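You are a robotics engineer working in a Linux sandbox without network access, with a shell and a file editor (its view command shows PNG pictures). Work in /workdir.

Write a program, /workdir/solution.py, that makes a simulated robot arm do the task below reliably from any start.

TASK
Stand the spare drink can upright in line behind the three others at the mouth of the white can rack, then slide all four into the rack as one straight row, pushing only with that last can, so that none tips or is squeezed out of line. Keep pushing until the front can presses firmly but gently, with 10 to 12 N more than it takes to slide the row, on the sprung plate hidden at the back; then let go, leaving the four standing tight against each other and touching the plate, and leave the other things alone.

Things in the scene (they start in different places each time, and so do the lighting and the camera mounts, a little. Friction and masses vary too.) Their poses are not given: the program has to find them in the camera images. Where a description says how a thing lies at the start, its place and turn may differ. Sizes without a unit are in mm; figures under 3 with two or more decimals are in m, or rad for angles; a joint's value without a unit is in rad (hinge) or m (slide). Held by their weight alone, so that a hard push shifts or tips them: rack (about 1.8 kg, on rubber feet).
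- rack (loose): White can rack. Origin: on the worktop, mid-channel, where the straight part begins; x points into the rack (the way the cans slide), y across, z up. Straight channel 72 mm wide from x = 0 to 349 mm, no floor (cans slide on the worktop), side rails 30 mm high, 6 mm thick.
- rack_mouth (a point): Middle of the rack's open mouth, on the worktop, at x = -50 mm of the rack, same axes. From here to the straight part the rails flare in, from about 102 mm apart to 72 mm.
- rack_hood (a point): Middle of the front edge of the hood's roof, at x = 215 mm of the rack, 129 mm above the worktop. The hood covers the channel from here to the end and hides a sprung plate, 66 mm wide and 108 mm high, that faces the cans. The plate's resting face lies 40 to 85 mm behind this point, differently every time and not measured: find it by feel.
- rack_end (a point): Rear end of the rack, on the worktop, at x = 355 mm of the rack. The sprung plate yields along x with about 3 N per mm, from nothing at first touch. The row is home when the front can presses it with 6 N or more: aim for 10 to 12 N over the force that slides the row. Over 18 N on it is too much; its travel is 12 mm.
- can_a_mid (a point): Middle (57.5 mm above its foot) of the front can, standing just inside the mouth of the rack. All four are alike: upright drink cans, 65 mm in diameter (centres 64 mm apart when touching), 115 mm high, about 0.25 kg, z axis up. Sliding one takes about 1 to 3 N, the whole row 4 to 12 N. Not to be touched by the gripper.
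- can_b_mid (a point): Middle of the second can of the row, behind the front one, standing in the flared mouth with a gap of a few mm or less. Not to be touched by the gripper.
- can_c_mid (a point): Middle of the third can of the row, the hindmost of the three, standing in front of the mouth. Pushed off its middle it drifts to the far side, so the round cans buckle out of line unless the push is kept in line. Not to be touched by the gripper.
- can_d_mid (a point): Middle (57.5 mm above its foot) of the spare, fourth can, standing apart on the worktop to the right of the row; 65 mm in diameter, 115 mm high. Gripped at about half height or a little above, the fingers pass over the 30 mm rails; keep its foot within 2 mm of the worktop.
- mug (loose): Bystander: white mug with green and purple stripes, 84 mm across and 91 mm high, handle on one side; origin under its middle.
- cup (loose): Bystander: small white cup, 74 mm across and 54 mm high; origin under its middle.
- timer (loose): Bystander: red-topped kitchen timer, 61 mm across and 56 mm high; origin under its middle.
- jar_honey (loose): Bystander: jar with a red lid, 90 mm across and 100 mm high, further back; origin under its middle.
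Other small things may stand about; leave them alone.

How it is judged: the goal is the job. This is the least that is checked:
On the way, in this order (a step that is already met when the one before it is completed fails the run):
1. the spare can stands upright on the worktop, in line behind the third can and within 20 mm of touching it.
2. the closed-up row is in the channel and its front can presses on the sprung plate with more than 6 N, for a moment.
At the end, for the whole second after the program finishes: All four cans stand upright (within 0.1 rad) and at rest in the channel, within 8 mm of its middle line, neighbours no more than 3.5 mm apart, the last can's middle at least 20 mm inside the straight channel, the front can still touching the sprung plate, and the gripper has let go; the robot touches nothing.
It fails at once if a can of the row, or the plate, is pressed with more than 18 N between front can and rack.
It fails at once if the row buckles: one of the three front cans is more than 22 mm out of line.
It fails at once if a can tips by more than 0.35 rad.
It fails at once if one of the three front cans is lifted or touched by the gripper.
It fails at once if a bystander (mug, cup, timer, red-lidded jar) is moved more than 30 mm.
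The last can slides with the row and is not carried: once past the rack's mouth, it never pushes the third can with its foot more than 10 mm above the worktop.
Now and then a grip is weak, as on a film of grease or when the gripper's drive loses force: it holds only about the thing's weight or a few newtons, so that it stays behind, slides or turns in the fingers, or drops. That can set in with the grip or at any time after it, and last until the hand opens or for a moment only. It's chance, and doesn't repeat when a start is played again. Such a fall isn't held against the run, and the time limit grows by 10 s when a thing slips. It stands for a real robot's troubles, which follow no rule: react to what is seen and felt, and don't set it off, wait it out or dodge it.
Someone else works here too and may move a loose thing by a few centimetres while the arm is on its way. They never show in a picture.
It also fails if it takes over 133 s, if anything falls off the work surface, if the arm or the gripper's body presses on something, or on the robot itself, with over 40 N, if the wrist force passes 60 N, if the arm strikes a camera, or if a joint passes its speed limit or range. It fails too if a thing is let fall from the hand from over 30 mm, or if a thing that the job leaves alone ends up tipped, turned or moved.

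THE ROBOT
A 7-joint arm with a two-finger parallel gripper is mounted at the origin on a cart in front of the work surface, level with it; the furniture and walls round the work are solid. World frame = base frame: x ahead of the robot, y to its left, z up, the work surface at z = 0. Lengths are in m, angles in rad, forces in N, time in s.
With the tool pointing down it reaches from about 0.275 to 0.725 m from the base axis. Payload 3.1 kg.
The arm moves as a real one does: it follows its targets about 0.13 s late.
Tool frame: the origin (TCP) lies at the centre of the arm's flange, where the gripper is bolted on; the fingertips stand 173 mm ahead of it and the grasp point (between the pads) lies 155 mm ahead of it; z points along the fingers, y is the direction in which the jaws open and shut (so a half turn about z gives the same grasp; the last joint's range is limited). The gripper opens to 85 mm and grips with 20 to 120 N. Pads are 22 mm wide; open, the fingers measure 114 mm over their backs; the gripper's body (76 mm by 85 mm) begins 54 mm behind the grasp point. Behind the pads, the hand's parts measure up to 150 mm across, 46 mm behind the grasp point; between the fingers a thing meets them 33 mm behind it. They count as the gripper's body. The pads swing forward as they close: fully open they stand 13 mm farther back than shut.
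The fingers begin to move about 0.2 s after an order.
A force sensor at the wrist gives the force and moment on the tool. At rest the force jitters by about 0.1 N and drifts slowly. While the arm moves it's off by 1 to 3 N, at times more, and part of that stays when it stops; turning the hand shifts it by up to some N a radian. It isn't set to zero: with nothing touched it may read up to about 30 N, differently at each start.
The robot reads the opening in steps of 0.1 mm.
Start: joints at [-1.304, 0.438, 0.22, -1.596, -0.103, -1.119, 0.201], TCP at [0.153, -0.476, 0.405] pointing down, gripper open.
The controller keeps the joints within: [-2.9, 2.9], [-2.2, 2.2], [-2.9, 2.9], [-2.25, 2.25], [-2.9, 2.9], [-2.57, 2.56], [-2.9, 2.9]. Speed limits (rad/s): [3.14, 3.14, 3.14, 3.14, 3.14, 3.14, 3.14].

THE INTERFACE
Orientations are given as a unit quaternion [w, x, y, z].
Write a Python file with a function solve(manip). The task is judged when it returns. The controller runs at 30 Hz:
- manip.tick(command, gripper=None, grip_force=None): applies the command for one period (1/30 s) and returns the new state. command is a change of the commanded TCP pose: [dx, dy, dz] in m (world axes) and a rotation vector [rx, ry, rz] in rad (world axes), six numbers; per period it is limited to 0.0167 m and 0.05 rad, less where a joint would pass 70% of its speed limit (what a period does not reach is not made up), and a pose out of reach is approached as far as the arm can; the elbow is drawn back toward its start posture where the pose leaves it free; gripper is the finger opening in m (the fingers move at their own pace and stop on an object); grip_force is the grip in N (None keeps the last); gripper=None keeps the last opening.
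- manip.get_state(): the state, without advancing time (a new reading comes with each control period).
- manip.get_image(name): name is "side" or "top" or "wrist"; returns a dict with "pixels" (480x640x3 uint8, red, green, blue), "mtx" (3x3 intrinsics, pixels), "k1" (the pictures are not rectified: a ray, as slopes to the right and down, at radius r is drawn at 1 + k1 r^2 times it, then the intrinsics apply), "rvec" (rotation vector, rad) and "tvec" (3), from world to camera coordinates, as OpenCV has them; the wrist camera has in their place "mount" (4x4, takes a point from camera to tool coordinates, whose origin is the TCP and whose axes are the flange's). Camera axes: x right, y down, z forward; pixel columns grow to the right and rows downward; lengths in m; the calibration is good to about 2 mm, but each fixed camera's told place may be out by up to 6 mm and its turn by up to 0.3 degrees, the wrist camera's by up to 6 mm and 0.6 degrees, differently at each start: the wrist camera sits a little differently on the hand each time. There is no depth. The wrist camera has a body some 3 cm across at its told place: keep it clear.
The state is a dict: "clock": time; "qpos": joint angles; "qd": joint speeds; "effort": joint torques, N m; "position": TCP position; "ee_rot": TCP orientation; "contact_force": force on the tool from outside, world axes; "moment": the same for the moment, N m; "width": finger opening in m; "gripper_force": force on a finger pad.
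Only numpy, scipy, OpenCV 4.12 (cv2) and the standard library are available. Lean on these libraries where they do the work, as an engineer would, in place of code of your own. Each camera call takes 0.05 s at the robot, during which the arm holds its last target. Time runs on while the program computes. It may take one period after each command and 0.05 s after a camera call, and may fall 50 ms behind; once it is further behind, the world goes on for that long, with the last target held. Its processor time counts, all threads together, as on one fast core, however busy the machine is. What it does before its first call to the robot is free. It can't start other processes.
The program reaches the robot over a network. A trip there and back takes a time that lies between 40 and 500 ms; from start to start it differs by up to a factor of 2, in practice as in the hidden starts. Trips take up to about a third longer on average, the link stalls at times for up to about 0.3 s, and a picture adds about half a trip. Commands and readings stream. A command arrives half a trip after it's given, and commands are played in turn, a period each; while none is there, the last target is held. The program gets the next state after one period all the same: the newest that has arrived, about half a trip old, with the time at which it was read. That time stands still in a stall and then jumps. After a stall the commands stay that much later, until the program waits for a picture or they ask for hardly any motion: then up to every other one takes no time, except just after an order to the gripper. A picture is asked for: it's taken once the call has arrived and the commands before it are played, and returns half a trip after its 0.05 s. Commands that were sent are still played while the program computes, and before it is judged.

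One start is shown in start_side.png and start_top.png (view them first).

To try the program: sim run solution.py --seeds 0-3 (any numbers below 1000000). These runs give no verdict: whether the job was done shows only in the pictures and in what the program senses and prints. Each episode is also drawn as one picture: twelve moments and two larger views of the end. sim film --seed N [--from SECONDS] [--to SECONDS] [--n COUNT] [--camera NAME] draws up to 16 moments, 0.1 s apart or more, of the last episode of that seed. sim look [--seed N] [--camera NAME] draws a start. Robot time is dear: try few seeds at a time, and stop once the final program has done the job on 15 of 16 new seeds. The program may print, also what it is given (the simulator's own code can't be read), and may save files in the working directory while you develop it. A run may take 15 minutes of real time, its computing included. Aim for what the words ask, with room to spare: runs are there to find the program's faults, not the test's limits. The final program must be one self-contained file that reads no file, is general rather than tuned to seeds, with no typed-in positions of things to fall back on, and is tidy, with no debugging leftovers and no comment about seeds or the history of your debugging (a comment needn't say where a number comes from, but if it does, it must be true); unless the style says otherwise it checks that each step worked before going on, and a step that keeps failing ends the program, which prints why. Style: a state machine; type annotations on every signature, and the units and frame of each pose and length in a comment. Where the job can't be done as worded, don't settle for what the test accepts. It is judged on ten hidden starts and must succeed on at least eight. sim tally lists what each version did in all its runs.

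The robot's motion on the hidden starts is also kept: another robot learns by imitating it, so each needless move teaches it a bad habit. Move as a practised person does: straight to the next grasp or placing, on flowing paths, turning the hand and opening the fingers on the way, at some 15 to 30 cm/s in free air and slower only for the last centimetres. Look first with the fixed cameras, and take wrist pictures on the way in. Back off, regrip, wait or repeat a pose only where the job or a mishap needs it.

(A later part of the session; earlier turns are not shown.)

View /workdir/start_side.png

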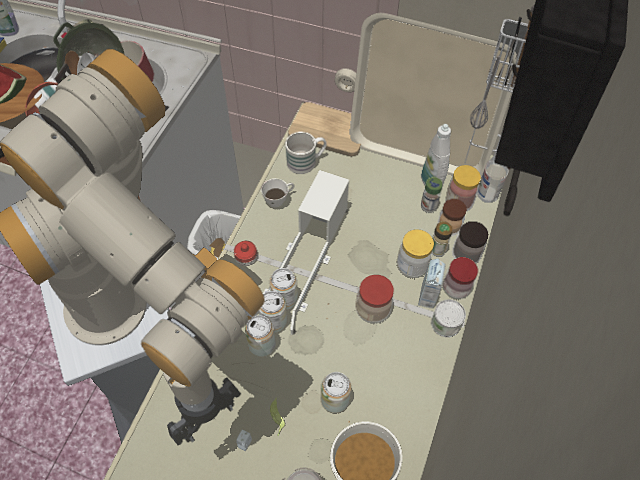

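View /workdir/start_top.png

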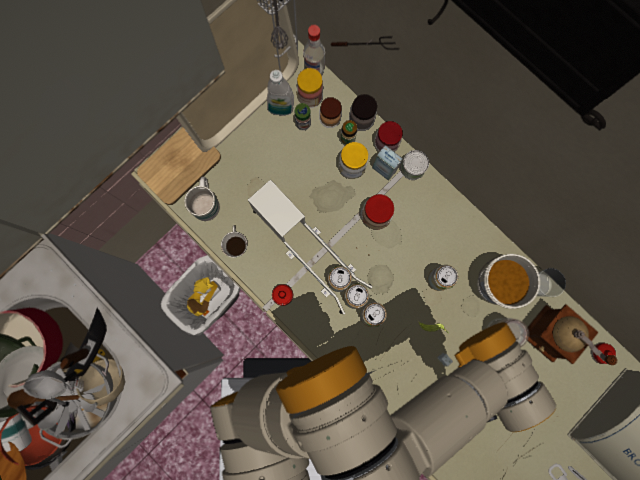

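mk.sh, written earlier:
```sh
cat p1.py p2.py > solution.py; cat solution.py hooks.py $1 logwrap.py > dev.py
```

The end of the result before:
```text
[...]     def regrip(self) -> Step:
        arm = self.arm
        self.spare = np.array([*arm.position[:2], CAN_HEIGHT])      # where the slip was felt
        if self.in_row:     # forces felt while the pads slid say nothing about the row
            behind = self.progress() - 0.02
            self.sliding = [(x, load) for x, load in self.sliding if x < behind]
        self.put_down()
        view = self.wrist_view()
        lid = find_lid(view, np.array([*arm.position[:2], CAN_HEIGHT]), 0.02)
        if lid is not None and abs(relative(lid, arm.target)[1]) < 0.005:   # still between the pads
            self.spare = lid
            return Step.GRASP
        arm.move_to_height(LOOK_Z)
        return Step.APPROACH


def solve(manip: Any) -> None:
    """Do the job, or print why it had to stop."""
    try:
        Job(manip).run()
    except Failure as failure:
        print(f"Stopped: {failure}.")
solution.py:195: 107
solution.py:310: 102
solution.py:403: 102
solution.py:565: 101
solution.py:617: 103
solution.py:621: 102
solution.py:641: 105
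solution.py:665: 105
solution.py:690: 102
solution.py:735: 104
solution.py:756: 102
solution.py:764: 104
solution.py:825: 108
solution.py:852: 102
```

```bash
cd /workdir && cat p1.py
```

```bash
cd /workdir && cat p2.py; cat mk.sh hooks.py logwrap.py inj.py
```

```text
"""Stand the spare can behind the row and slide all four cans home into the rack.

Units: m, rad, N, s.  Frames:
  world  robot base; x ahead, y left, z up, worktop at z = 0.
  rack   on the worktop where the straight channel begins; x into the rack, z up.
  tool   at the flange (TCP); z along the fingers, y along the jaws.
A "pose" is [x, y, z, yaw]: a shift and a turn about z.  The hand always points down; its
pose is the TCP's place and the heading of tool x (the camera's side) in the world frame.
"""
from __future__ import annotations

import itertools
from collections import Counter, deque
from enum import Enum, auto
from typing import Any, Callable, NamedTuple

import cv2
import numpy as np
from scipy.optimize import least_squares
from scipy.spatial.transform import Rotation

cv2.setNumThreads(1)

Array = np.ndarray

# Cans (m; heights above the can's foot).
CAN_HEIGHT = 0.115
CAN_RADIUS = 0.0325
CAN_PITCH = 0.064               # between the centres of touching cans
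LID_RADIUS = 0.0273
BAND_TOP = (0.0275, 0.0051)     # radius and depth below the rim: the orange band on the neck
BAND_MIDDLE = (0.0285, 0.0068)
SHOULDER = (0.0322, 0.016)      # where the neck meets the wall

# Rack (m, rack frame).
RAIL_Y = (0.036, 0.042)         # inner and outer face of the rails and the hood's walls
RAIL_HEIGHT = 0.030
FLARE_X, FLARE_OUT = -0.050, 0.015
HOOD_X = (0.215, 0.355)
HOOD_HEIGHT = 0.129
PLATE_X = (0.255, 0.300)        # range of the plate's resting face
PLATE_STIFFNESS = 3000.0        # N/m

# Hand (m, tool frame; pads as they stand fully open).
PAD_HALF_WIDTH = 0.011
PAD_TIP = 0.160
PAD_CORNER = 0.0055


class Failure(Exception):
    """The job cannot go on; the message says why."""


# ------------------------------------------------------------------------------ geometry

def place(points: Array, pose: Array) -> Array:
    """Take points (..., 3) from the frame at `pose` (..., 4) into that pose's parent frame."""
    c, s = np.cos(pose[..., 3]), np.sin(pose[..., 3])
    x, y, z = np.moveaxis(np.asarray(points, float), -1, 0)
    return np.stack([c * x - s * y + pose[..., 0], s * x + c * y + pose[..., 1],
                     z + pose[..., 2]], -1)


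def relative(points: Array, pose: Array) -> Array:
    """Inverse of `place` for one pose."""
    return place(points - pose[:3], np.array([0.0, 0.0, 0.0, -pose[3]]))


def grid(*axes: Any) -> Array:
    """All combinations of the axes' values, one per row."""
    return np.stack(np.meshgrid(*axes, indexing="ij"), -1).reshape(-1, len(axes))


def pieces(start: Any, end: Any, count: int) -> Array:
    """A straight edge cut into `count` segments, (count, 2, 3)."""
    points = np.linspace(start, end, count + 1)
    return np.stack([points[:-1], points[1:]], 1)


def circle(radius: float, count: int) -> Array:
    """Points (count, 3) anticlockwise round the origin in the plane z = 0."""
    angle = np.linspace(0.0, 2 * np.pi, count, endpoint=False)
    return radius * np.stack([np.cos(angle), np.sin(angle), 0 * angle], -1)


# -------------------------------------------------------------------------------- vision

class View:
    """A picture with its camera model.  Points are in the frame `to_camera` (4x4) maps from."""

    def __init__(self, shot: dict[str, Any], to_camera: Array | None = None) -> None:
        if to_camera is None:
            to_camera = np.eye(4)
            to_camera[:3, :3] = Rotation.from_rotvec(np.ravel(shot["rvec"])).as_matrix()
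            to_camera[:3, 3] = np.ravel(shot["tvec"])
        self.to_camera = to_camera
        self.eye = np.linalg.inv(to_camera)[:3, 3]
        self.mtx, self.k1 = np.asarray(shot["mtx"]), shot["k1"]
        # Log colour ratios ignore shadows: metal and the white rack are bluer than the worktop.
        red, green, blue = cv2.split(np.log(shot["pixels"].astype(np.float32) + 8))
        self.blue = blue - (red + green) / 2
        self.red = red - green
        self.bright = shot["pixels"][..., 1].astype(np.float32)

    def project(self, points: Array) -> Array:
        """Pixels (..., 2) of points (..., 3)."""
        local = points @ self.to_camera[:3, :3].T + self.to_camera[:3, 3]
        slope = local[..., :2] / np.maximum(local[..., 2:], 1e-3)
        radius2 = np.minimum(slope[..., :1] ** 2 + slope[..., 1:] ** 2, 1.5)
        return slope * (1 + self.k1 * radius2) * np.diag(self.mtx)[:2] + self.mtx[:2, 2]

    def plan(self, centre: Array, half: float, cell: float) -> tuple[Array, Array]:
        """A level square grid round `centre`: its points (n, n, 3) and their pixels."""
        axis = np.arange(-half, half + cell / 2, cell)
        points = centre + grid(axis, axis, [0.0]).reshape(len(axis), len(axis), 3)
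        return points, self.project(points)


def sample(image: Array, pixels: Array) -> Array:
    """Values of a float image at pixels (n, m, 2); NaN outside the picture."""
    return cv2.remap(image, pixels.astype(np.float32), None, cv2.INTER_LINEAR, borderValue=np.nan)


def edge_pixels(view: View, edges: Array, pose: Array) -> tuple[Array, Array]:
    """Image midpoints and outward normals of segments that run anticlockwise in the picture."""
    ends = view.project(place(edges, pose[..., None, None, :]))
    along = ends[..., 1, :] - ends[..., 0, :]
    along /= np.linalg.norm(along, axis=-1, keepdims=True)
    return ends.mean(-2), along[..., ::-1] * [-1, 1]


def best_pose(view: View, image: Array, edges: Array, poses: Array, offset: float) -> Array:
    """The pose whose outline has the most contrast, `offset` pixels inside against outside."""
    mid, normal = edge_pixels(view, edges, poses)
    contrast = sample(image, mid - offset * normal) - sample(image, mid + offset * normal)
    return poses[np.argmax(np.nansum(contrast, 1))]


def fit_outline(view: View, image: Array, edges: Array, pose: Array, free: list[int],
                reaches: tuple[float, ...], min_step: float) -> tuple[Array, float]:
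    """Snap an outline to the places where `image` falls off outward, by at least `min_step`.

    Only the `free` entries of the pose change.  Each pass searches one of `reaches` (pixels)
    to either side.  Returns the pose and the share of the outline that lies on an edge.
    """
    pose, share = pose.astype(float), 0.0
    for reach in reaches:
        mid, normal = edge_pixels(view, edges, pose)
        steps = np.arange(-reach - 1, reach + 1.01, 0.25)
        profile = sample(image, mid[:, None] + steps[:, None] * normal[:, None])
        fall = np.nan_to_num(profile[:, :-8] - profile[:, 8:])
        peak = np.argmax(fall, 1)[:, None]
        weight = np.maximum(fall - fall.max(1, keepdims=True) / 2, 0)
        weight *= np.abs(np.arange(fall.shape[1]) - peak) <= 6
        found = fall.max(1) > min_step
        if found.sum() < 8:
            return pose, 0.0
        offset = weight[found] @ steps[4:-4] / weight[found].sum(1)
        target = mid[found] + offset[:, None] * normal[found]

        def misfit(values: Array) -> Array:
            pose[free] = values
            return ((edge_pixels(view, edges[found], pose)[0] - target) * normal[found]).sum(1)

        fit = least_squares(misfit, pose[free], loss="cauchy", f_scale=1.0, x_scale=1e-3,
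                            ftol=1e-4, max_nfev=12)
        share = float((np.abs(misfit(fit.x)) < 1.5).sum() / len(edges))
    return pose, share


def lid_candidates(view: View, centre: Array, half: float, cell: float) -> list[Array]:
    """Likely lid centres in a level square round `centre`, best first: discs of bare metal."""
    points, pixels = view.plan(centre, half, cell)
    image = sample(view.blue, pixels)
    seen = np.isfinite(image).astype(np.float32)
    image = np.clip(np.nan_to_num(image), -0.5, 0.05)
    size = round(CAN_RADIUS / cell)
    radius = np.hypot(*np.mgrid[-size:size + 1, -size:size + 1]) * cell
    means = []
    for zone in (radius < LID_RADIUS - 0.001, np.abs(radius - LID_RADIUS - 0.003) < 0.002):
        kernel = (zone / zone.sum()).astype(np.float32)
        cover = cv2.filter2D(seen, -1, kernel)
        means.append(cv2.filter2D(image, -1, kernel) / np.where(cover > 0.4, cover, np.nan))
    score = np.nan_to_num(means[0] - means[1])
    peaks = (score == cv2.dilate(score, np.ones((size, size), np.uint8))) & (score > 0.03)
    return list(points[peaks][np.argsort(-score[peaks])])


def fit_lid(view: View, guess: Array, reaches: tuple[float, ...],
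            free_height: bool = False) -> tuple[Array, float]:
    """A lid's centre near `guess`, and the share of its rim that was seen there."""
    # The pale top ends at the orange band where that shows, else at the rim or the shoulder.
    rings = np.array([circle(radius, 72) - [0.0, 0.0, drop]
                      for radius, drop in ((LID_RADIUS, 0.0), BAND_TOP, BAND_MIDDLE, SHOULDER)])
    rim, top, middle, shoulder = np.linalg.norm(view.project(guess + rings) - view.project(guess), axis=-1)
    choice = np.select([top > rim, middle > rim, shoulder > rim], [1, 0, 3], 0)
    edges = np.stack([rings, np.roll(rings, -1, 1)], 2)[choice, np.arange(72)]
    image = cv2.GaussianBlur(np.clip(view.blue, -0.3, 0.05), (0, 0), 0.7)
    pose, share = fit_outline(view, image, edges, np.append(guess, 0.0),
                              [0, 1, 2] if free_height else [0, 1], reaches, 0.035)
    return pose[:3], share


def find_lid(view: View, near: Array, within: float, free_height: bool = False) -> Array | None:
    """The lid in a wrist picture that is closest to `near`, and at most `within` from it."""
    guesses = lid_candidates(view, near, within + CAN_RADIUS, 0.002)[:6]
    for guess in sorted(guesses, key=lambda point: np.linalg.norm(point - near)):
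        if np.linalg.norm(guess - near) < within:
            lid, share = fit_lid(view, guess, (14.0, 6.0), free_height)
            lid, share = fit_lid(view, lid, (3.0,), free_height)
            if share > 0.38:
                return lid
    return None


def rack_outline() -> Array:
    """Segments round the top faces of the rails and the hood (rack frame)."""
    inner, outer = RAIL_Y
    front, back = HOOD_X
    low, high = RAIL_HEIGHT, HOOD_HEIGHT
    left = np.concatenate([
        pieces((0.16, outer, low), (0.065, outer, low), 16),
        pieces((0.065, inner, low), (0.16, inner, low), 16),
        pieces((0.0, outer, low), (0.7 * FLARE_X, outer + 0.7 * FLARE_OUT, low), 4),
        pieces((back - 0.01, outer, high), (front + 0.01, outer, high), 14),
        pieces((back, 0.0, high), (back, inner, high), 5),
        pieces((front, inner, high), (front, 0.0, high), 5)])
    return np.concatenate([left, left[:, ::-1] * [1, -1, 1]])


def fit_rack(view: View, guesses: Array) -> tuple[Array, float]:
    """The rack's pose (world) near the best of `guesses`, and the share of its outline seen."""
    # Whiteness is nil on the worktop, lit or shaded, and mixes linearly across the thin rails.
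    around = view.plan(guesses[0, :3], 0.15, 0.01)[1]
    tint = np.exp(view.blue - np.nanmedian(sample(view.blue, around))) - 1
    white = (tint * view.bright / np.nanmedian(sample(view.bright, around))).astype(np.float32)
    white, edges = np.clip(white, 0.0, 0.5), rack_outline()
    pose = best_pose(view, white, edges, guesses, 1.2)
    return fit_outline(view, white, edges, pose, [0, 1, 3], (2.0, 1.0, 1.0), 0.03)


def read_scene(view: View) -> tuple[Array, Array, Array]:
    """From the top picture: the rack's pose, the row's lids front to back, the spare's (world)."""
    lids = []
    for guess in lid_candidates(view, np.array([0.4, 0.0, CAN_HEIGHT]), 0.62, 0.003)[:10]:
        inside = sample(view.bright, view.plan(guess, 0.018, 0.002)[1])
        if inside.min() < 0.5 * np.median(inside):     # the lid's dark opening
            lid, share = fit_lid(view, guess, (1.5, 1.5))
            if share > 0.85:
                lids.append(lid)
    options = []
    for order in itertools.permutations(range(len(lids)), 3):
        row = np.array([lids[i] for i in order])
        gaps = np.linalg.norm(np.diff(row, axis=0), axis=1) - CAN_PITCH
        span = row[0] - row[2]
        if np.abs(gaps).max() < 0.015 and np.linalg.norm(span) > 1.85 * CAN_PITCH:
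            guesses = grid(np.arange(-0.05, -0.009, 0.005), [-0.003, 0.0, 0.003], [0.0],
                           np.arctan2(span[1], span[0]) + np.arange(-0.18, 0.181, 0.012))
            guesses[:, :3] = place(guesses[:, :3], guesses * [0, 0, 0, 1]) + row[0] * [1, 1, 0]
            rack, share = fit_rack(view, guesses)
            others = [lid for i, lid in enumerate(lids) if i not in order]
            if share > 0.6 and others:
                spare = min(others, key=lambda lid: np.linalg.norm(lid - row[2]))
                options.append((share, rack, row, spare))
    if not options:
        raise Failure(f"no rack with a row of three and a spare among {len(lids)} can lids")
    return max(options, key=lambda option: option[0])[1:]


def calibrate_mount(shot: dict[str, Any], width: float) -> Array | None:
    """The wrist camera's mount (camera to tool), corrected by where it sees the open pads."""
    x, y, tip, corner = PAD_HALF_WIDTH, width / 2, PAD_TIP, PAD_CORNER
    sight = np.array([x, tip]) - shot["mount"][[0, 2], 3]
    sight /= np.linalg.norm(sight)
    graze_x, graze_z = np.array([x, tip]) - corner + corner * sight[::-1] * [1, -1]
    right = np.concatenate([
        pieces((graze_x, y + 0.006, graze_z), (graze_x, y + 0.0005, graze_z), 6),
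        pieces((x - corner, y, tip), (corner - x, y, tip), 8),
        pieces((-x, y, tip - corner), (-x, y, tip - 0.025), 8)])
    edges = np.concatenate([right, right[:, ::-1] * [1, -1, 1]])
    view = View(shot, np.linalg.inv(shot["mount"]))
    image = -cv2.GaussianBlur(np.minimum(view.bright, 110), (0, 0), 0.8)
    span = np.arange(-0.008, 0.0081, 0.0013)
    pose = best_pose(view, image, edges, grid(span, span, span, [0.0]), 3.0)
    pose, share = fit_outline(view, image, edges, pose, [0, 1, 2, 3], (4.0, 2.5), 4.0)
    if share < 0.6 or abs(pose[3]) > 0.03:
        return None
    seen_at = np.eye(4)
    seen_at[:3, :3] = Rotation.from_euler("z", pose[3]).as_matrix()
    seen_at[:3, 3] = pose[:3]
    return np.linalg.inv(seen_at) @ shot["mount"]
```

```text


class Clutter:
    """Distance (m) to the nearest thing on the worktop other than the spare can, world frame."""

    CELL, HALF = 0.004, 0.45

    def __init__(self, view: View, row: Array, spare: Array) -> None:
        level = CAN_HEIGHT / 2
        points, pixels = view.plan(np.array([*spare[:2], level]), self.HALF, self.CELL)
        self.corner = points[0, 0, :2]
        colour = np.nan_to_num(np.stack([sample(view.blue, pixels), sample(view.red, pixels)], -1))
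        near = np.linalg.norm(points[..., :2] - spare[:2], axis=-1) < 0.16
        taken = np.linalg.norm(colour - np.median(colour[near], 0), axis=-1) > 0.09
        taken = cv2.morphologyEx(taken.astype(np.uint8), cv2.MORPH_CLOSE, np.ones((3, 3), np.uint8))
        rim = spare + circle(CAN_RADIUS + 0.005, 24)
        rays = np.concatenate([rim, rim * [1, 1, 0]]) - view.eye
        silhouette = view.eye + rays * (level - view.eye[2]) / rays[:, 2:]
        cv2.fillConvexPoly(taken, cv2.convexHull(np.rint(self.cells(silhouette)).astype(np.int32)), 0)
        # Seams and crumbs are no obstacles; the row is one whatever its colours.
        taken = cv2.morphologyEx(taken, cv2.MORPH_OPEN,
                                 cv2.getStructuringElement(cv2.MORPH_ELLIPSE, (7, 7)))
        for lid in row:
            taken[np.linalg.norm(points[..., :2] - lid[:2], axis=-1) < CAN_RADIUS] = 1
        self.distance = cv2.distanceTransform(1 - taken, cv2.DIST_L2, 5) * self.CELL

    def cells(self, points: Array) -> Array:
        """Map column and row of world points."""
        return ((points[..., :2] - self.corner) / self.CELL)[..., ::-1]

    def crowding(self, points: Array, room: float) -> Array:
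        """By how much each of the world points (n, m, 2+) lacks `room` round it."""
        return np.nan_to_num(np.maximum(room - sample(self.distance, self.cells(points)), 0))


# -------------------------------------------------------------------------------- motion

PERIOD = 1 / 30                         # s
START_TCP = (0.153, -0.476, 0.405)      # m, world: where the arm is commanded at the start

Path = Callable[[float], Array]         # time -> hand pose (world)
Check = Callable[[], bool]


def never() -> bool:
    """The check that never holds."""
    return False


def ease(phase: float) -> float:
    """Minimum-jerk ramp from 0 to 1."""
    t = min(max(phase, 0.0), 1.0)
    return t ** 3 * (10 - 15 * t + 6 * t * t)


def cruise(time: float, duration: float, ramp: float) -> float:
    """Progress from 0 to 1 at an even speed, reached and left smoothly within `ramp` (s)."""
    def run_up(phase: float) -> float:      # the integral of `ease`
        t = min(max(phase, 0.0), 1.0)
        return t ** 4 * (2.5 - 3 * t + t * t) + max(phase - 1.0, 0.0)

    travel = duration - ramp
    return ramp * (run_up(time / ramp) - run_up((time - travel) / ramp)) / travel


def beyond(value: float, band: float) -> float:
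    """The part of `value` outside -band..band."""
    return float(value - np.clip(value, -band, band))


def bezier(start: Array, via: Array, end: Array, t: float | Array) -> Array:
    """Point of the quadratic Bezier curve at t in 0..1."""
    return (1 - t) ** 2 * start + 2 * t * (1 - t) * via + t ** 2 * end


class Arm:
    """The robot, with its commanded hand pose (world) and its latest, delayed, reading."""

    def __init__(self, manip: Any) -> None:
        self.manip = manip
        self.state: dict[str, Any] = manip.get_state()
        x_axis = self.to_world()[:2, 0]
        self.home = np.array([*START_TCP, np.arctan2(x_axis[1], x_axis[0])])
        self.target = self.home.copy()
        self.wrenches: deque[Array] = deque(maxlen=8)
        self.take(self.state)

    def take(self, state: dict[str, Any]) -> None:
        """Keep a new reading."""
        self.state = state
        self.wrenches.append(np.append(state["contact_force"], state["moment"]))

    @property
    def position(self) -> Array:
        """Measured TCP position (world)."""
        return np.asarray(self.state["position"])

    def wrench(self, count: int) -> Array:
        """Mean of the last `count` readings of force and moment (world axes, not zeroed)."""
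        return np.mean(list(self.wrenches)[-count:], 0)

    def to_world(self) -> Array:
        """Measured tool-to-world transform (4x4)."""
        matrix = np.eye(4)
        matrix[:3, :3] = Rotation.from_quat(np.roll(self.state["ee_rot"], -1)).as_matrix()
        matrix[:3, 3] = self.position
        return matrix

    def step(self, pose: Array, opening: float | None = None, grip: float | None = None) -> None:
        """Command a hand pose (world) for one period."""
        delta = pose - self.target
        self.take(self.manip.tick([*delta[:3], 0.0, 0.0, delta[3]], gripper=opening, grip_force=grip))
        self.target = pose.copy()

    def follow(self, path: Path, duration: float, stop: Check = never) -> bool:
        """Play a path; False if `stop` broke it off."""
        for time in np.linspace(0, duration, int(np.ceil(duration / PERIOD)) + 1)[1:]:
            self.step(path(time))
            if stop():
                return False
        return True

    def move(self, goal: Array, duration: float, stop: Check = never) -> bool:
        """Go smoothly along a straight line to a hand pose (world); False if broken off."""
        start = self.target
        return self.follow(lambda t: start + (goal - start) * ease(t / duration), duration, stop)

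    def move_to_height(self, z: float, stop: Check = never) -> bool:
        """Go straight up or down to a TCP height (world); False if broken off."""
        goal = np.array([*self.target[:2], z, self.target[3]])
        return self.move(goal, 0.4 + abs(z - self.target[2]) / 0.16, stop)

    def hold(self, timeout: float, until: Check = never) -> bool:
        """Keep the pose for `timeout`, or `until` a check holds; says whether it did."""
        for _ in range(round(timeout / PERIOD)):
            if until():
                return True
            self.step(self.target)
        return until()

    def picture(self, name: str) -> dict[str, Any]:
        """A picture; the reading is then as new as the picture."""
        shot = self.manip.get_image(name)
        self.take(self.manip.get_state())
        return shot


# ----------------------------------------------------------------------------------- job

# Heights (m, world).
GRASP_Z = 0.242         # TCP: pads as far down the can as the palm allows
LOOK_Z = 0.300          # TCP: open fingertips 25 mm above the lids
CARRY_LIFT = 0.044      # foot: a can that slips falls clear of the pads and is not dragged over
SLIDE_LIFT = (0.0007, 0.0019)   # foot: just skimming the worktop while it pushes
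HIGHEST_LIFT = 0.0035   # the most that is commanded for that, as the loaded arm sags

# Gap between the spare and the third can (m).
LOOK_GAP = 0.024        # leaves room for the fixed camera's error
STAND_GAP = 0.008

# Finger openings (m), grip (N), and where the pads and the row bear on the can (m, tool z).
RELEASED, SHUT = 0.078, 0.058   # SHUT is barely under a can, so a slipping one isn't squirted out
GRIP = 100.0
PAD_Z, BEARING_Z = 0.155, 0.2

CARRY_SPEED = 0.155     # m/s: a can dropped at a higher speed topples

# Pushing.  Readings come late, so the command may only lead the measured place by so much.
PUSH_SPEED, FEEL_SPEED = 0.040, 0.010   # m/s
PUSH_LEAD = (0.012, 0.024)  # m, in doubt and with a sure grip: slipping pads miss the third can
SURE_TORQUE = (0.06, 0.11)  # N m about the jaws' axis, which a weak grip cannot carry
TOUCH_FORCE = 3.0       # N over the sliding force that means the plate is met
RAIL_DRAG = 0.45        # drag of the rails per N of sideways force
PRESS_FORCE = 10.3      # N over the sliding force at which the press stops
PRESS_STIFFNESS = 2000.0    # N/m: a little above that of the plate and the arm in series
LONGEST_DELAY = 0.9     # s from a command to the reading that shows it
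JAM_FORCE = 32.0        # N
ROW_WEIGHT = 7.5        # N, the three front cans
TOUCH_X = tuple(x - 3.5 * CAN_PITCH for x in PLATE_X)   # m, rack: the spare's x at first touch

MAX_TRIES = 8
TIME_LIMIT = 120.0      # s


class Step(Enum):
    SURVEY = auto()     # find the rack and the cans from above
    APPROACH = auto()   # go over the spare and find it again with the wrist camera
    GRASP = auto()
    CARRY = auto()      # bring it behind the row
    STAND = auto()      # line it up with the third can and set it on the worktop
    PUSH = auto()       # slide the row to just short of where the plate may be
    PRESS = auto()      # feel for the plate and press it
    RELEASE = auto()    # ease off, let go and withdraw
    INSPECT = auto()    # check the row's end
    REGRIP = auto()     # after a slip: let the spare go and find it again
    DONE = auto()


class Load(NamedTuple):
    """Forces on the held can (N, rack axes)."""

    thrust: float       # against the push
    left: float
    up: float
    twist: float        # at the can's wall, turning it anticlockwise
    torque: float       # N m about the jaws' axis, holding its foot back


class Job:
    """The state machine: each step's method does the step, checks it and names the next."""

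    rack: Array         # pose, world
    third: Array        # the third can's lid as first seen, rack frame
    spare: Array        # the spare's lid as last seen or expected, world
    clutter: Clutter
    stand_z: float      # TCP height (world) at which the held can stands on the worktop
    grip_width: float   # finger opening on the well-held can
    tare: Array         # wrist wrench with the can hanging free

    def __init__(self, manip: Any) -> None:
        self.arm = Arm(manip)
        self.mount: Array | None = None     # wrist camera to tool, once calibrated
        self.in_row = False                 # whether the spare has been stood behind the row
        self.sliding: list[tuple[float, Load]] = []     # loads felt in the push, by x (rack)
        self.row_force = 0.0                # what it takes to slide the three front cans
        self.pressed = 0.0                  # force on the plate at the end of the press

    def run(self) -> None:
        """Run the steps until the job is done or one keeps failing."""
        step, tries = Step.SURVEY, Counter()
        while step is not Step.DONE:
            tries[step] += 1
            if tries[step] > MAX_TRIES:
                raise Failure(f"step {step.name} did not lead on in {MAX_TRIES} tries")
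            if self.arm.state["clock"] > TIME_LIMIT:
                raise Failure(f"out of time before step {step.name}")
            step = getattr(self, step.name.lower())()

    def retry(self, step: Step, why: str) -> Step:
        """Report a mishap and name the step that deals with it."""
        print(f"{self.arm.state['clock']:.1f} s: {why}; going on with {step.name}")
        return step

    # ---- sensing

    def wrist_view(self) -> View:
        """A wrist picture in the world frame, taken with the arm at rest."""
        arm = self.arm
        arm.hold(0.1)
        shot = arm.picture("wrist")
        if np.linalg.norm(arm.position - arm.target[:3]) > 0.004:    # held back by a limit
            arm.target = np.append(arm.position, arm.target[3])
        if self.mount is None and arm.state["width"] > 0.083:
            self.mount = calibrate_mount(shot, arm.state["width"])
        mount = shot["mount"] if self.mount is None else self.mount
        return View(shot, np.linalg.inv(arm.to_world() @ mount))

    def slipping(self) -> bool:
        """Whether the grip has lost its force or the can has moved between the pads."""
        state = self.arm.state
        return state["gripper_force"] < 0.7 * GRIP or abs(state["width"] - self.grip_width) > 0.0008

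    def empty(self) -> bool:
        """Whether the pads bear on nothing."""
        return self.arm.state["gripper_force"] < 1.5

    def load(self, count: int = 3) -> Load:
        """What the held can feels, over the last `count` readings."""
        wrench = (self.arm.wrench(count) - self.tare).reshape(2, 3)
        (forward, left, up), (_, pitch, yaw) = place(wrench, self.rack * [0, 0, 0, -1])
        return Load(-forward, left, up, yaw / CAN_RADIUS, pitch + forward * PAD_Z)

    def progress(self) -> float:
        """Measured x (rack) of the held can where the row bears on it, the wrist's flex included."""
        return float(relative((self.arm.to_world() @ [0.0, 0.0, BEARING_Z, 1.0])[:3], self.rack)[0])

    def plate_force(self) -> float:
        """Thrust beyond what it takes to slide the row, as felt a little earlier.

        That drag grows as the held can bears down on the third, and as cans rub on the rails.
        """
        behind = self.progress() - 0.007
        clear = [load for x, load in self.sliding if x < behind][-30:]
        if not clear:
            raise Failure("the force that slides the row was never felt")
        before, now = Load(*np.median(clear, 0)), self.load()
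        drag = before.thrust - RAIL_DRAG * abs(before.left)
        friction = np.clip(drag / max(ROW_WEIGHT + before.up, 2.0), 0.3, 1.2)
        self.row_force = float(drag - friction * before.up)
        rubbing = RAIL_DRAG * min(abs(now.left), abs(before.left))
        return float(now.thrust - self.row_force - friction * now.up - rubbing)

    # ---- moves shared by steps

    def hand_at(self, x: float, y: float, z: float) -> Array:
        """Hand pose (world) with the TCP at a point of the rack frame, jaws across the rack."""
        return np.append(place(np.array([x, y, z]), self.rack), self.rack[3])

    def along_rack(self, x: float, y: float, z: float, turn: float = 0.0) -> Array:
        """The change of the hand's pose (world) for a shift along the rack's axes and a turn."""
        return np.append(place(np.array([x, y, z]), self.rack * [0, 0, 0, 1]), turn)

    def grasp_yaw(self, preferred: float) -> float:
        """The heading (world) nearest `preferred` that leaves the open fingers room."""
        if self.in_row:
            return float(self.rack[3])
        turns = np.linspace(-1.2, 1.2, 25)
        poses = grid([self.spare[0]], [self.spare[1]], [0.0], preferred + turns)
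        fingers = place(grid([0.0], [-0.052, 0.052], [0.0]), poses[:, None])
        cost = self.clutter.crowding(fingers, 0.028).sum(1) + 0.012 * np.abs(turns)
        return float(poses[np.argmin(cost), 3])

    def touch_down(self, expected_z: float, lowest_z: float) -> bool:
        """Lower the TCP (world) until the can is felt to stand; False if not by `lowest_z`.

        The arm is stiff, so the command leads the reading by 1 mm at most, and by a quarter
        of that below `expected_z`.
        """
        arm = self.arm
        for _ in range(round(15 / PERIOD)):
            if arm.wrench(2)[2] - self.tare[2] > 3.0:
                return True
            if arm.position[2] < lowest_z or self.empty():
                break
            limit = np.clip(expected_z, arm.position[2] - 0.001, arm.position[2] - 0.00025)
< truncated lines 326-371 >
...CAN_HEIGHT)
                    highest, lowest = max(floor, lowest) + 0.005, max(floor - 0.003, lowest)
                    break
            if not self.empty() and (arm.target[2] < highest or arm.move_to_height(highest, self.empty)):
                self.touch_down(lowest, lowest + 0.0003)
        self.let_go()

    # ---- steps

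    def survey(self) -> Step:
        arm = self.arm
        if not np.allclose(arm.target, arm.home):       # out of the top camera's way again
            arm.move_to_height(max(arm.target[2], LOOK_Z + 0.03))
            arm.move(arm.home, 2.5)
        view = View(arm.picture("top"))
        try:
            self.rack, row, self.spare = read_scene(view)
        except Failure as failure:
            return self.retry(Step.SURVEY, str(failure))
        self.third = relative(row[2], self.rack)
        self.clutter = Clutter(view, row, self.spare)
        return Step.APPROACH

    def approach(self) -> Step:
        arm = self.arm
        start = arm.target
        goal = np.array([*self.spare[:2], LOOK_Z, self.grasp_yaw(self.rack[3])])
        via = start + (goal - start) * [0.6, 0.6, 0.0, 0.6]
        duration = max(np.linalg.norm((goal - start)[:3]) / 0.17, abs(goal[3] - start[3]) / 0.85, 0.4)
        arm.follow(lambda t: bezier(start, via, goal, ease(t / duration)), duration)
        lid = find_lid(self.wrist_view(), self.spare, 0.04 if self.in_row else 0.075)
        if lid is None:
            if self.in_row:
                raise Failure("the spare no longer stands at the end of the row")
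            return self.retry(Step.SURVEY, "no upright can under the hand")
        self.spare = lid
        return Step.GRASP

    def grasp(self) -> Step:
        arm = self.arm
        start = arm.target
        goal = np.array([*self.spare[:2], GRASP_Z, self.grasp_yaw(start[3])])
        # The fingers are centred on the can by the time they come down to its lid.
        late = max(np.linalg.norm((goal - start)[:2]) / 0.1, abs(goal[3] - start[3]) / 0.8)
        down = 0.4 + abs(goal[2] - start[2]) / 0.14

        def path(t: float) -> Array:
            across = ease(t / (late + 0.35))
            return start + (goal - start) * [across, across, ease((t - late) / down), across]

        arm.follow(path, late + down)
        arm.step(goal, SHUT, GRIP)
        arm.hold(2.5, lambda: arm.state["width"] < CAN_PITCH)
        arm.hold(0.13)
        self.grip_width, self.stand_z = arm.state["width"], arm.position[2]
        if self.slipping() or not SHUT + 0.002 < self.grip_width < CAN_PITCH:
            return self.retry(Step.REGRIP, "the grip did not take")
        return Step.PUSH if self.in_row else Step.CARRY

    def carry(self) -> Step:
        arm = self.arm
        start = arm.target
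        goal = self.hand_at(self.third[0] - CAN_PITCH - LOOK_GAP, self.third[1],
                            self.stand_z + CARRY_LIFT)
        # The shortest even curve on which the can and both fingers keep clear of everything.
        swing = np.arange(-0.16, 0.161, 0.02)
        vias = (start + goal) / 2 + grid(swing, swing, [0.0], [0.0])
        phases = np.linspace(0.0, 1.0, 41)
        curves = bezier(start, vias[:, None], goal, phases[:, None])
        strides = np.linalg.norm(np.diff(curves[..., :2], axis=1), axis=-1)
        crowding = self.clutter.crowding(curves, CAN_RADIUS + 0.022)
        for y in (-0.042, 0.042):
            crowding += self.clutter.crowding(place(np.array([0.0, y, 0.0]), curves), 0.03)
        best = np.argmin(strides.sum(1) + 8 * strides.std(1) + 6 * (crowding.max(1) + crowding.mean(1)))
        lengths = np.append(0.0, np.cumsum(strides[best]))
        rise, late, ramp = 0.65, 0.35, 0.6      # s: it rises clear before it gathers speed
        duration = ramp + max(lengths[-1] / CARRY_SPEED, abs(goal[3] - start[3]) / 1.0, 0.3)

        def path(t: float) -> Array:
            phase = np.interp(lengths[-1] * cruise(t - late, duration, ramp), lengths, phases)
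            pose = bezier(start, vias[best], goal, phase)
            pose[2] = start[2] + (goal[2] - start[2]) * ease(t / rise)
            return pose

        if not arm.follow(path, late + duration, self.slipping):
            return self.retry(Step.REGRIP, "the grip gave way in the carry")
        return Step.STAND

    def stand(self) -> Step:
        arm = self.arm
        view = self.wrist_view()
        self.tare = arm.wrench(1)
        expected = arm.position - [0.0, 0.0, self.stand_z - CAN_HEIGHT]
        held = find_lid(view, expected, 0.015, free_height=True)
        if self.slipping() or held is None or (np.abs(held - expected) > [0.005, 0.005, 0.002]).any():
            return self.retry(Step.REGRIP, "the can has shifted in the hand")
        # The third can, seen by both cameras, takes the fixed one's error out of the rack's pose.
        third = find_lid(view, place(self.third, self.rack), 0.018)
        if third is None:
            self.put_down()
            return self.retry(Step.SURVEY, "the row is not where it was")
        self.rack[:2] += (third - place(self.third, self.rack))[:2]
        goal = self.hand_at(self.third[0] - CAN_PITCH - STAND_GAP, self.third[1], self.stand_z + 0.0015)
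        if not (arm.move(goal, 0.95, self.slipping)
                and self.touch_down(self.stand_z, self.stand_z - 0.003)):
            return self.retry(Step.REGRIP, "the can was not felt to stand")
        self.stand_z, self.in_row = arm.position[2], True
        return Step.PUSH

    def push(self) -> Step:
        arm = self.arm
        if not self.lift_off():
            return self.retry(Step.REGRIP, "the can's weight did not come onto the hand")
        end_x, speed, line = TOUCH_X[0] - 0.009, 0.0, 0.0
        for tick in range(round(30 / PERIOD)):
            x, y, _ = relative(arm.target[:3], self.rack)
            if x >= end_x:
                return Step.PRESS
            lead = np.interp(self.load(8).torque, SURE_TORQUE, PUSH_LEAD)
            wanted = min(PUSH_SPEED * ease(tick * PERIOD / 0.7), FEEL_SPEED + 3.0 * (end_x - x),
                         8.0 * (self.progress() + lead - x))
            speed += 0.5 * (max(wanted, 0.0) - speed)
            # Merge from behind the third can onto the middle line, and give way to a rail: its
            # push, unlike the third can's friction, comes without a matching twist.
            advance, load = speed * PERIOD, self.load()
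            if x > -0.02:
                line += 0.03 * advance * beyond(load.left - load.twist, 2.0)
            self.slide(advance, (line - y) * advance / max(FLARE_X - x, 0.01))
            if self.slipping():
                return self.retry(Step.REGRIP, "the grip gave way in the push")
            if self.load().thrust > JAM_FORCE:
                break
        raise Failure("the row is jammed")

    def press(self) -> Step:
        arm = self.arm
        clocks, sent = [], []
        touch = self.progress()         # the last place where the plate was hardly felt
        for _ in range(round(30 / PERIOD)):
            if self.slipping():
                return self.retry(Step.REGRIP, "the grip gave way in the press")
            here, self.pressed = self.progress(), self.plate_force()
            if self.pressed > PRESS_FORCE:
                return Step.RELEASE
            if self.pressed < TOUCH_FORCE:
                touch = here
            elif here - touch > PRESS_FORCE / PLATE_STIFFNESS + 0.0025:
                if self.load(8).torque < 2 * SURE_TORQUE[1]:
                    return self.retry(Step.REGRIP, "the pads slide under the plate's force")
                return self.retry(Step.RELEASE, "the rack itself gives way short of the full force")
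            if here > TOUCH_X[1] + 0.025:
                raise Failure("no plate was felt")
            # Go no further beyond what the reading shows than the missing force calls for.
            clocks.append(arm.state["clock"])
            sent.append(relative(arm.target[:3], self.rack)[0])
            shown = max(relative(arm.position, self.rack)[0],
                        np.interp(clocks[-1] - LONGEST_DELAY, clocks, sent, left=here))
            limit = shown + (PRESS_FORCE + 1.2 - self.pressed) / PRESS_STIFFNESS
            # Cans that rub on the rails wind each other up like gears and drag at the loose rack:
            # against the plate, let the held one turn with them.
            turn = 0.0
            if self.pressed > TOUCH_FORCE:
                turned = arm.target[3] - self.rack[3]
                turn = np.clip(0.015 * PERIOD * beyond(self.load().twist, 1.0), -0.2 - turned, 0.2 - turned)
            self.slide(np.clip(0.3 * (limit - sent[-1]), 0.0, FEEL_SPEED * PERIOD), turn=turn)
        raise Failure(f"the press stayed at {self.pressed:.1f} N")

    def release(self) -> Step:
        arm = self.arm
        # Ease off until friction alone holds the row against the plate, so nothing springs back.
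        start, back = arm.target, 0.0
        flex = relative(start[:3], self.rack)[0] - self.progress()
        most = flex + max(self.pressed - self.row_force, 0.0) / PLATE_STIFFNESS + 0.0015
        for tick in range(round(4 / PERIOD)):
            thrust = self.load().thrust
            if thrust < 3.5 or back >= most:
                break
            back += min(0.0003 * thrust, 0.005) * ease((tick * PERIOD - 0.15) / 0.3) * PERIOD
            rise = min(0.35 * back, 0.001)      # the hand sags as the arm unwinds
            arm.step(start + self.along_rack(-back, 0.0, rise))
            if self.slipping():
                return self.retry(Step.REGRIP, "the grip gave way under the plate's force")
        self.let_go()
        arm.move_to_height(LOOK_Z)
        return Step.INSPECT

    def inspect(self) -> Step:
        view = self.wrist_view()
        below = np.array([*self.arm.position[:2], CAN_HEIGHT])
        last = find_lid(view, below, 0.03)
        third = find_lid(view, place(relative(below, self.rack) + [CAN_PITCH, 0, 0], self.rack), 0.03)
        if last is None or third is None:
            raise Failure("the last two cans are not seen upright in the rack")
        gap = np.linalg.norm(third - last) - CAN_PITCH
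        if gap > 0.0025:
            self.spare = last
            return self.retry(Step.GRASP, f"the last can stands {gap * 1e3:.1f} mm off the third")
        print(f"Done: plate pressed with {self.pressed:.1f} N over the {self.row_force:.1f} N "
              f"that slide the row; last gap {gap * 1e3:.1f} mm.")
        return Step.DONE

    def regrip(self) -> Step:
        arm = self.arm
        self.spare = np.array([*arm.position[:2], CAN_HEIGHT])      # where the slip was felt
        if self.in_row:     # forces felt while the pads slid say nothing about the row
            behind = self.progress() - 0.02
            self.sliding = [(x, load) for x, load in self.sliding if x < behind]
        self.put_down()
        view = self.wrist_view()
        lid = find_lid(view, np.array([*arm.position[:2], CAN_HEIGHT]), 0.02)
        if lid is not None and abs(relative(lid, arm.target)[1]) < 0.005:   # still between the pads
            self.spare = lid
            return Step.GRASP
        arm.move_to_height(LOOK_Z)
        return Step.APPROACH


def solve(manip: Any) -> None:
    """Do the job, or print why it had to stop."""
    try:
        Job(manip).run()
    except Failure as failure:
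        print(f"Stopped: {failure}.")
cat p1.py p2.py > solution.py; cat solution.py hooks.py $1 logwrap.py > dev.py

np.set_printoptions(precision=1,suppress=True)
_EV=[]
def _wrap(n):
    f=getattr(Job,n)
    def g(self):
        t=self.arm.state['clock']; r=f(self); x=''
        if n=='survey' and r is Step.APPROACH: self._sp=self.spare.copy(); self._r0=self.rack.copy(); x=f'rack {self.rack*[1e3,1e3,0,57.3]} c {self.third[:2]*1e3} d {relative(self.spare,self.rack)[:2]*1e3} r {np.hypot(*self.spare[:2]):.3f}'
        if n=='approach': x=f'off {(self.spare-self._sp)[:2]*1e3} yaw {self.arm.target[3]-self.rack[3]:.2f} cal {self.mount is not None} err {(self.arm.position-self.arm.target[:3])*1e3}'
        if n=='grasp': x=f'w {self.grip_width*1e3:.1f} z {self.stand_z*1e3:.2f}'
        if n=='stand': x=f'off {(self.rack-self._r0)[:2]*1e3} z {self.stand_z*1e3:.2f}'
        if n=='push' and self.sliding: a=np.array([(x,l.thrust,l.up,l.left) for x,l in self.sliding]); i=a[:,1].argmax(); x=f'max {a[i,1]:.1f} at {a[i,0]*1e3:.0f} sup {a[i,2]:.1f} med {np.median(a[:,1:],0)}'
        if n=='press': x=f'x {relative(self.arm.position,self.rack)*1e3} row {self.row_force:.1f} load {np.array(self.load())} turn {self.arm.target[3]-self.rack[3]:.2f}'
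        _EV.append((n,t,self.arm.state['clock'],self.rack.copy() if hasattr(self,'rack') else None,getattr(self,'tare',None),getattr(self,'stand_z',None)))
        if x or n=='regrip': print(f'{t:5.1f} {n} {x}')
        return r
    setattr(Job,n,g)
for _s in Step:
    if _s is not Step.DONE: _wrap(_s.name.lower())

import pickle as _pk, glob as _gl
class _Log:
    def __init__(s,m): s.m=m; s.T=[]; s.I=[]; s.N=[]
    def tick(s,c,gripper=None,grip_force=None):
        r=s.m.tick(c,gripper=gripper,grip_force=grip_force); s.T.append((np.array(c,float),gripper,r)); return r
    def get_state(s): return s.m.get_state()
    def get_image(s,n):
        r=s.m.get_image(n); s.I.append((n,len(s.T),r,s.m.get_state())); return r
_solve=solve
def solve(manip):
    L=_Log(manip)
    try:
        _solve(L)
        if FINAL_PIC: L.get_image("top")
    finally:
        k=len(_gl.glob('data/r*.pkl')); _pk.dump(dict(T=L.T,I=L.I,E=_EV),open(f'data/r{k}.pkl','wb')); print('log',k)
FINAL_PIC=True
# dev only: emulate a weak grip by cracking the fingers open
_step=Arm.step; _take=Arm.take; _J={}
_init=Job.__init__
def _i(self,m): _init(self,m); _J['job']=self; _J['todo']=list(PLAN)
Job.__init__=_i
def _s(self,pose,opening=None,grip=None):
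    j=_J.get('job'); cur=_EV[-1][0] if _EV else ''
    if opening is not None: _J.pop('on',None); _J.pop('mask',None)
    if 'on' in _J:
        _J['on']-=1
        if _J['on']==0: opening=SHUT; _J.pop('on')
    elif _J['todo']:
        kind,n=_J['todo'][0]; fire=False
        if kind=='carry' and cur=='grasp' and not j.in_row: _J['c']=_J.get('c',0)+1; fire=_J['c']==38
        if kind=='push' and cur in('stand',): fire=j.progress()>-.07
        if kind=='push0' and cur in('stand',): fire=True
        if kind=='press' and cur=='push': fire=j.pressed>6
        if fire:
            _J['todo'].pop(0); _J['on']=n; opening=.0655; _J['c']=0; print(self.state['clock'],'INJECT',kind)
            if kind[:4]=='push': _J['mask']=(self.target[:2].copy(),dict(self.state),.016 if kind=='push' else .024)
    _step(self,pose,opening,grip)
def _t(self,st):
    if 'mask' in _J and np.linalg.norm(st['position'][:2]-_J['mask'][0])<_J['mask'][2]+.006:
        st=dict(st,width=_J['mask'][1]['width'],gripper_force=100.)
    _take(self,st)
Arm.step=_s; Arm.take=_t
```

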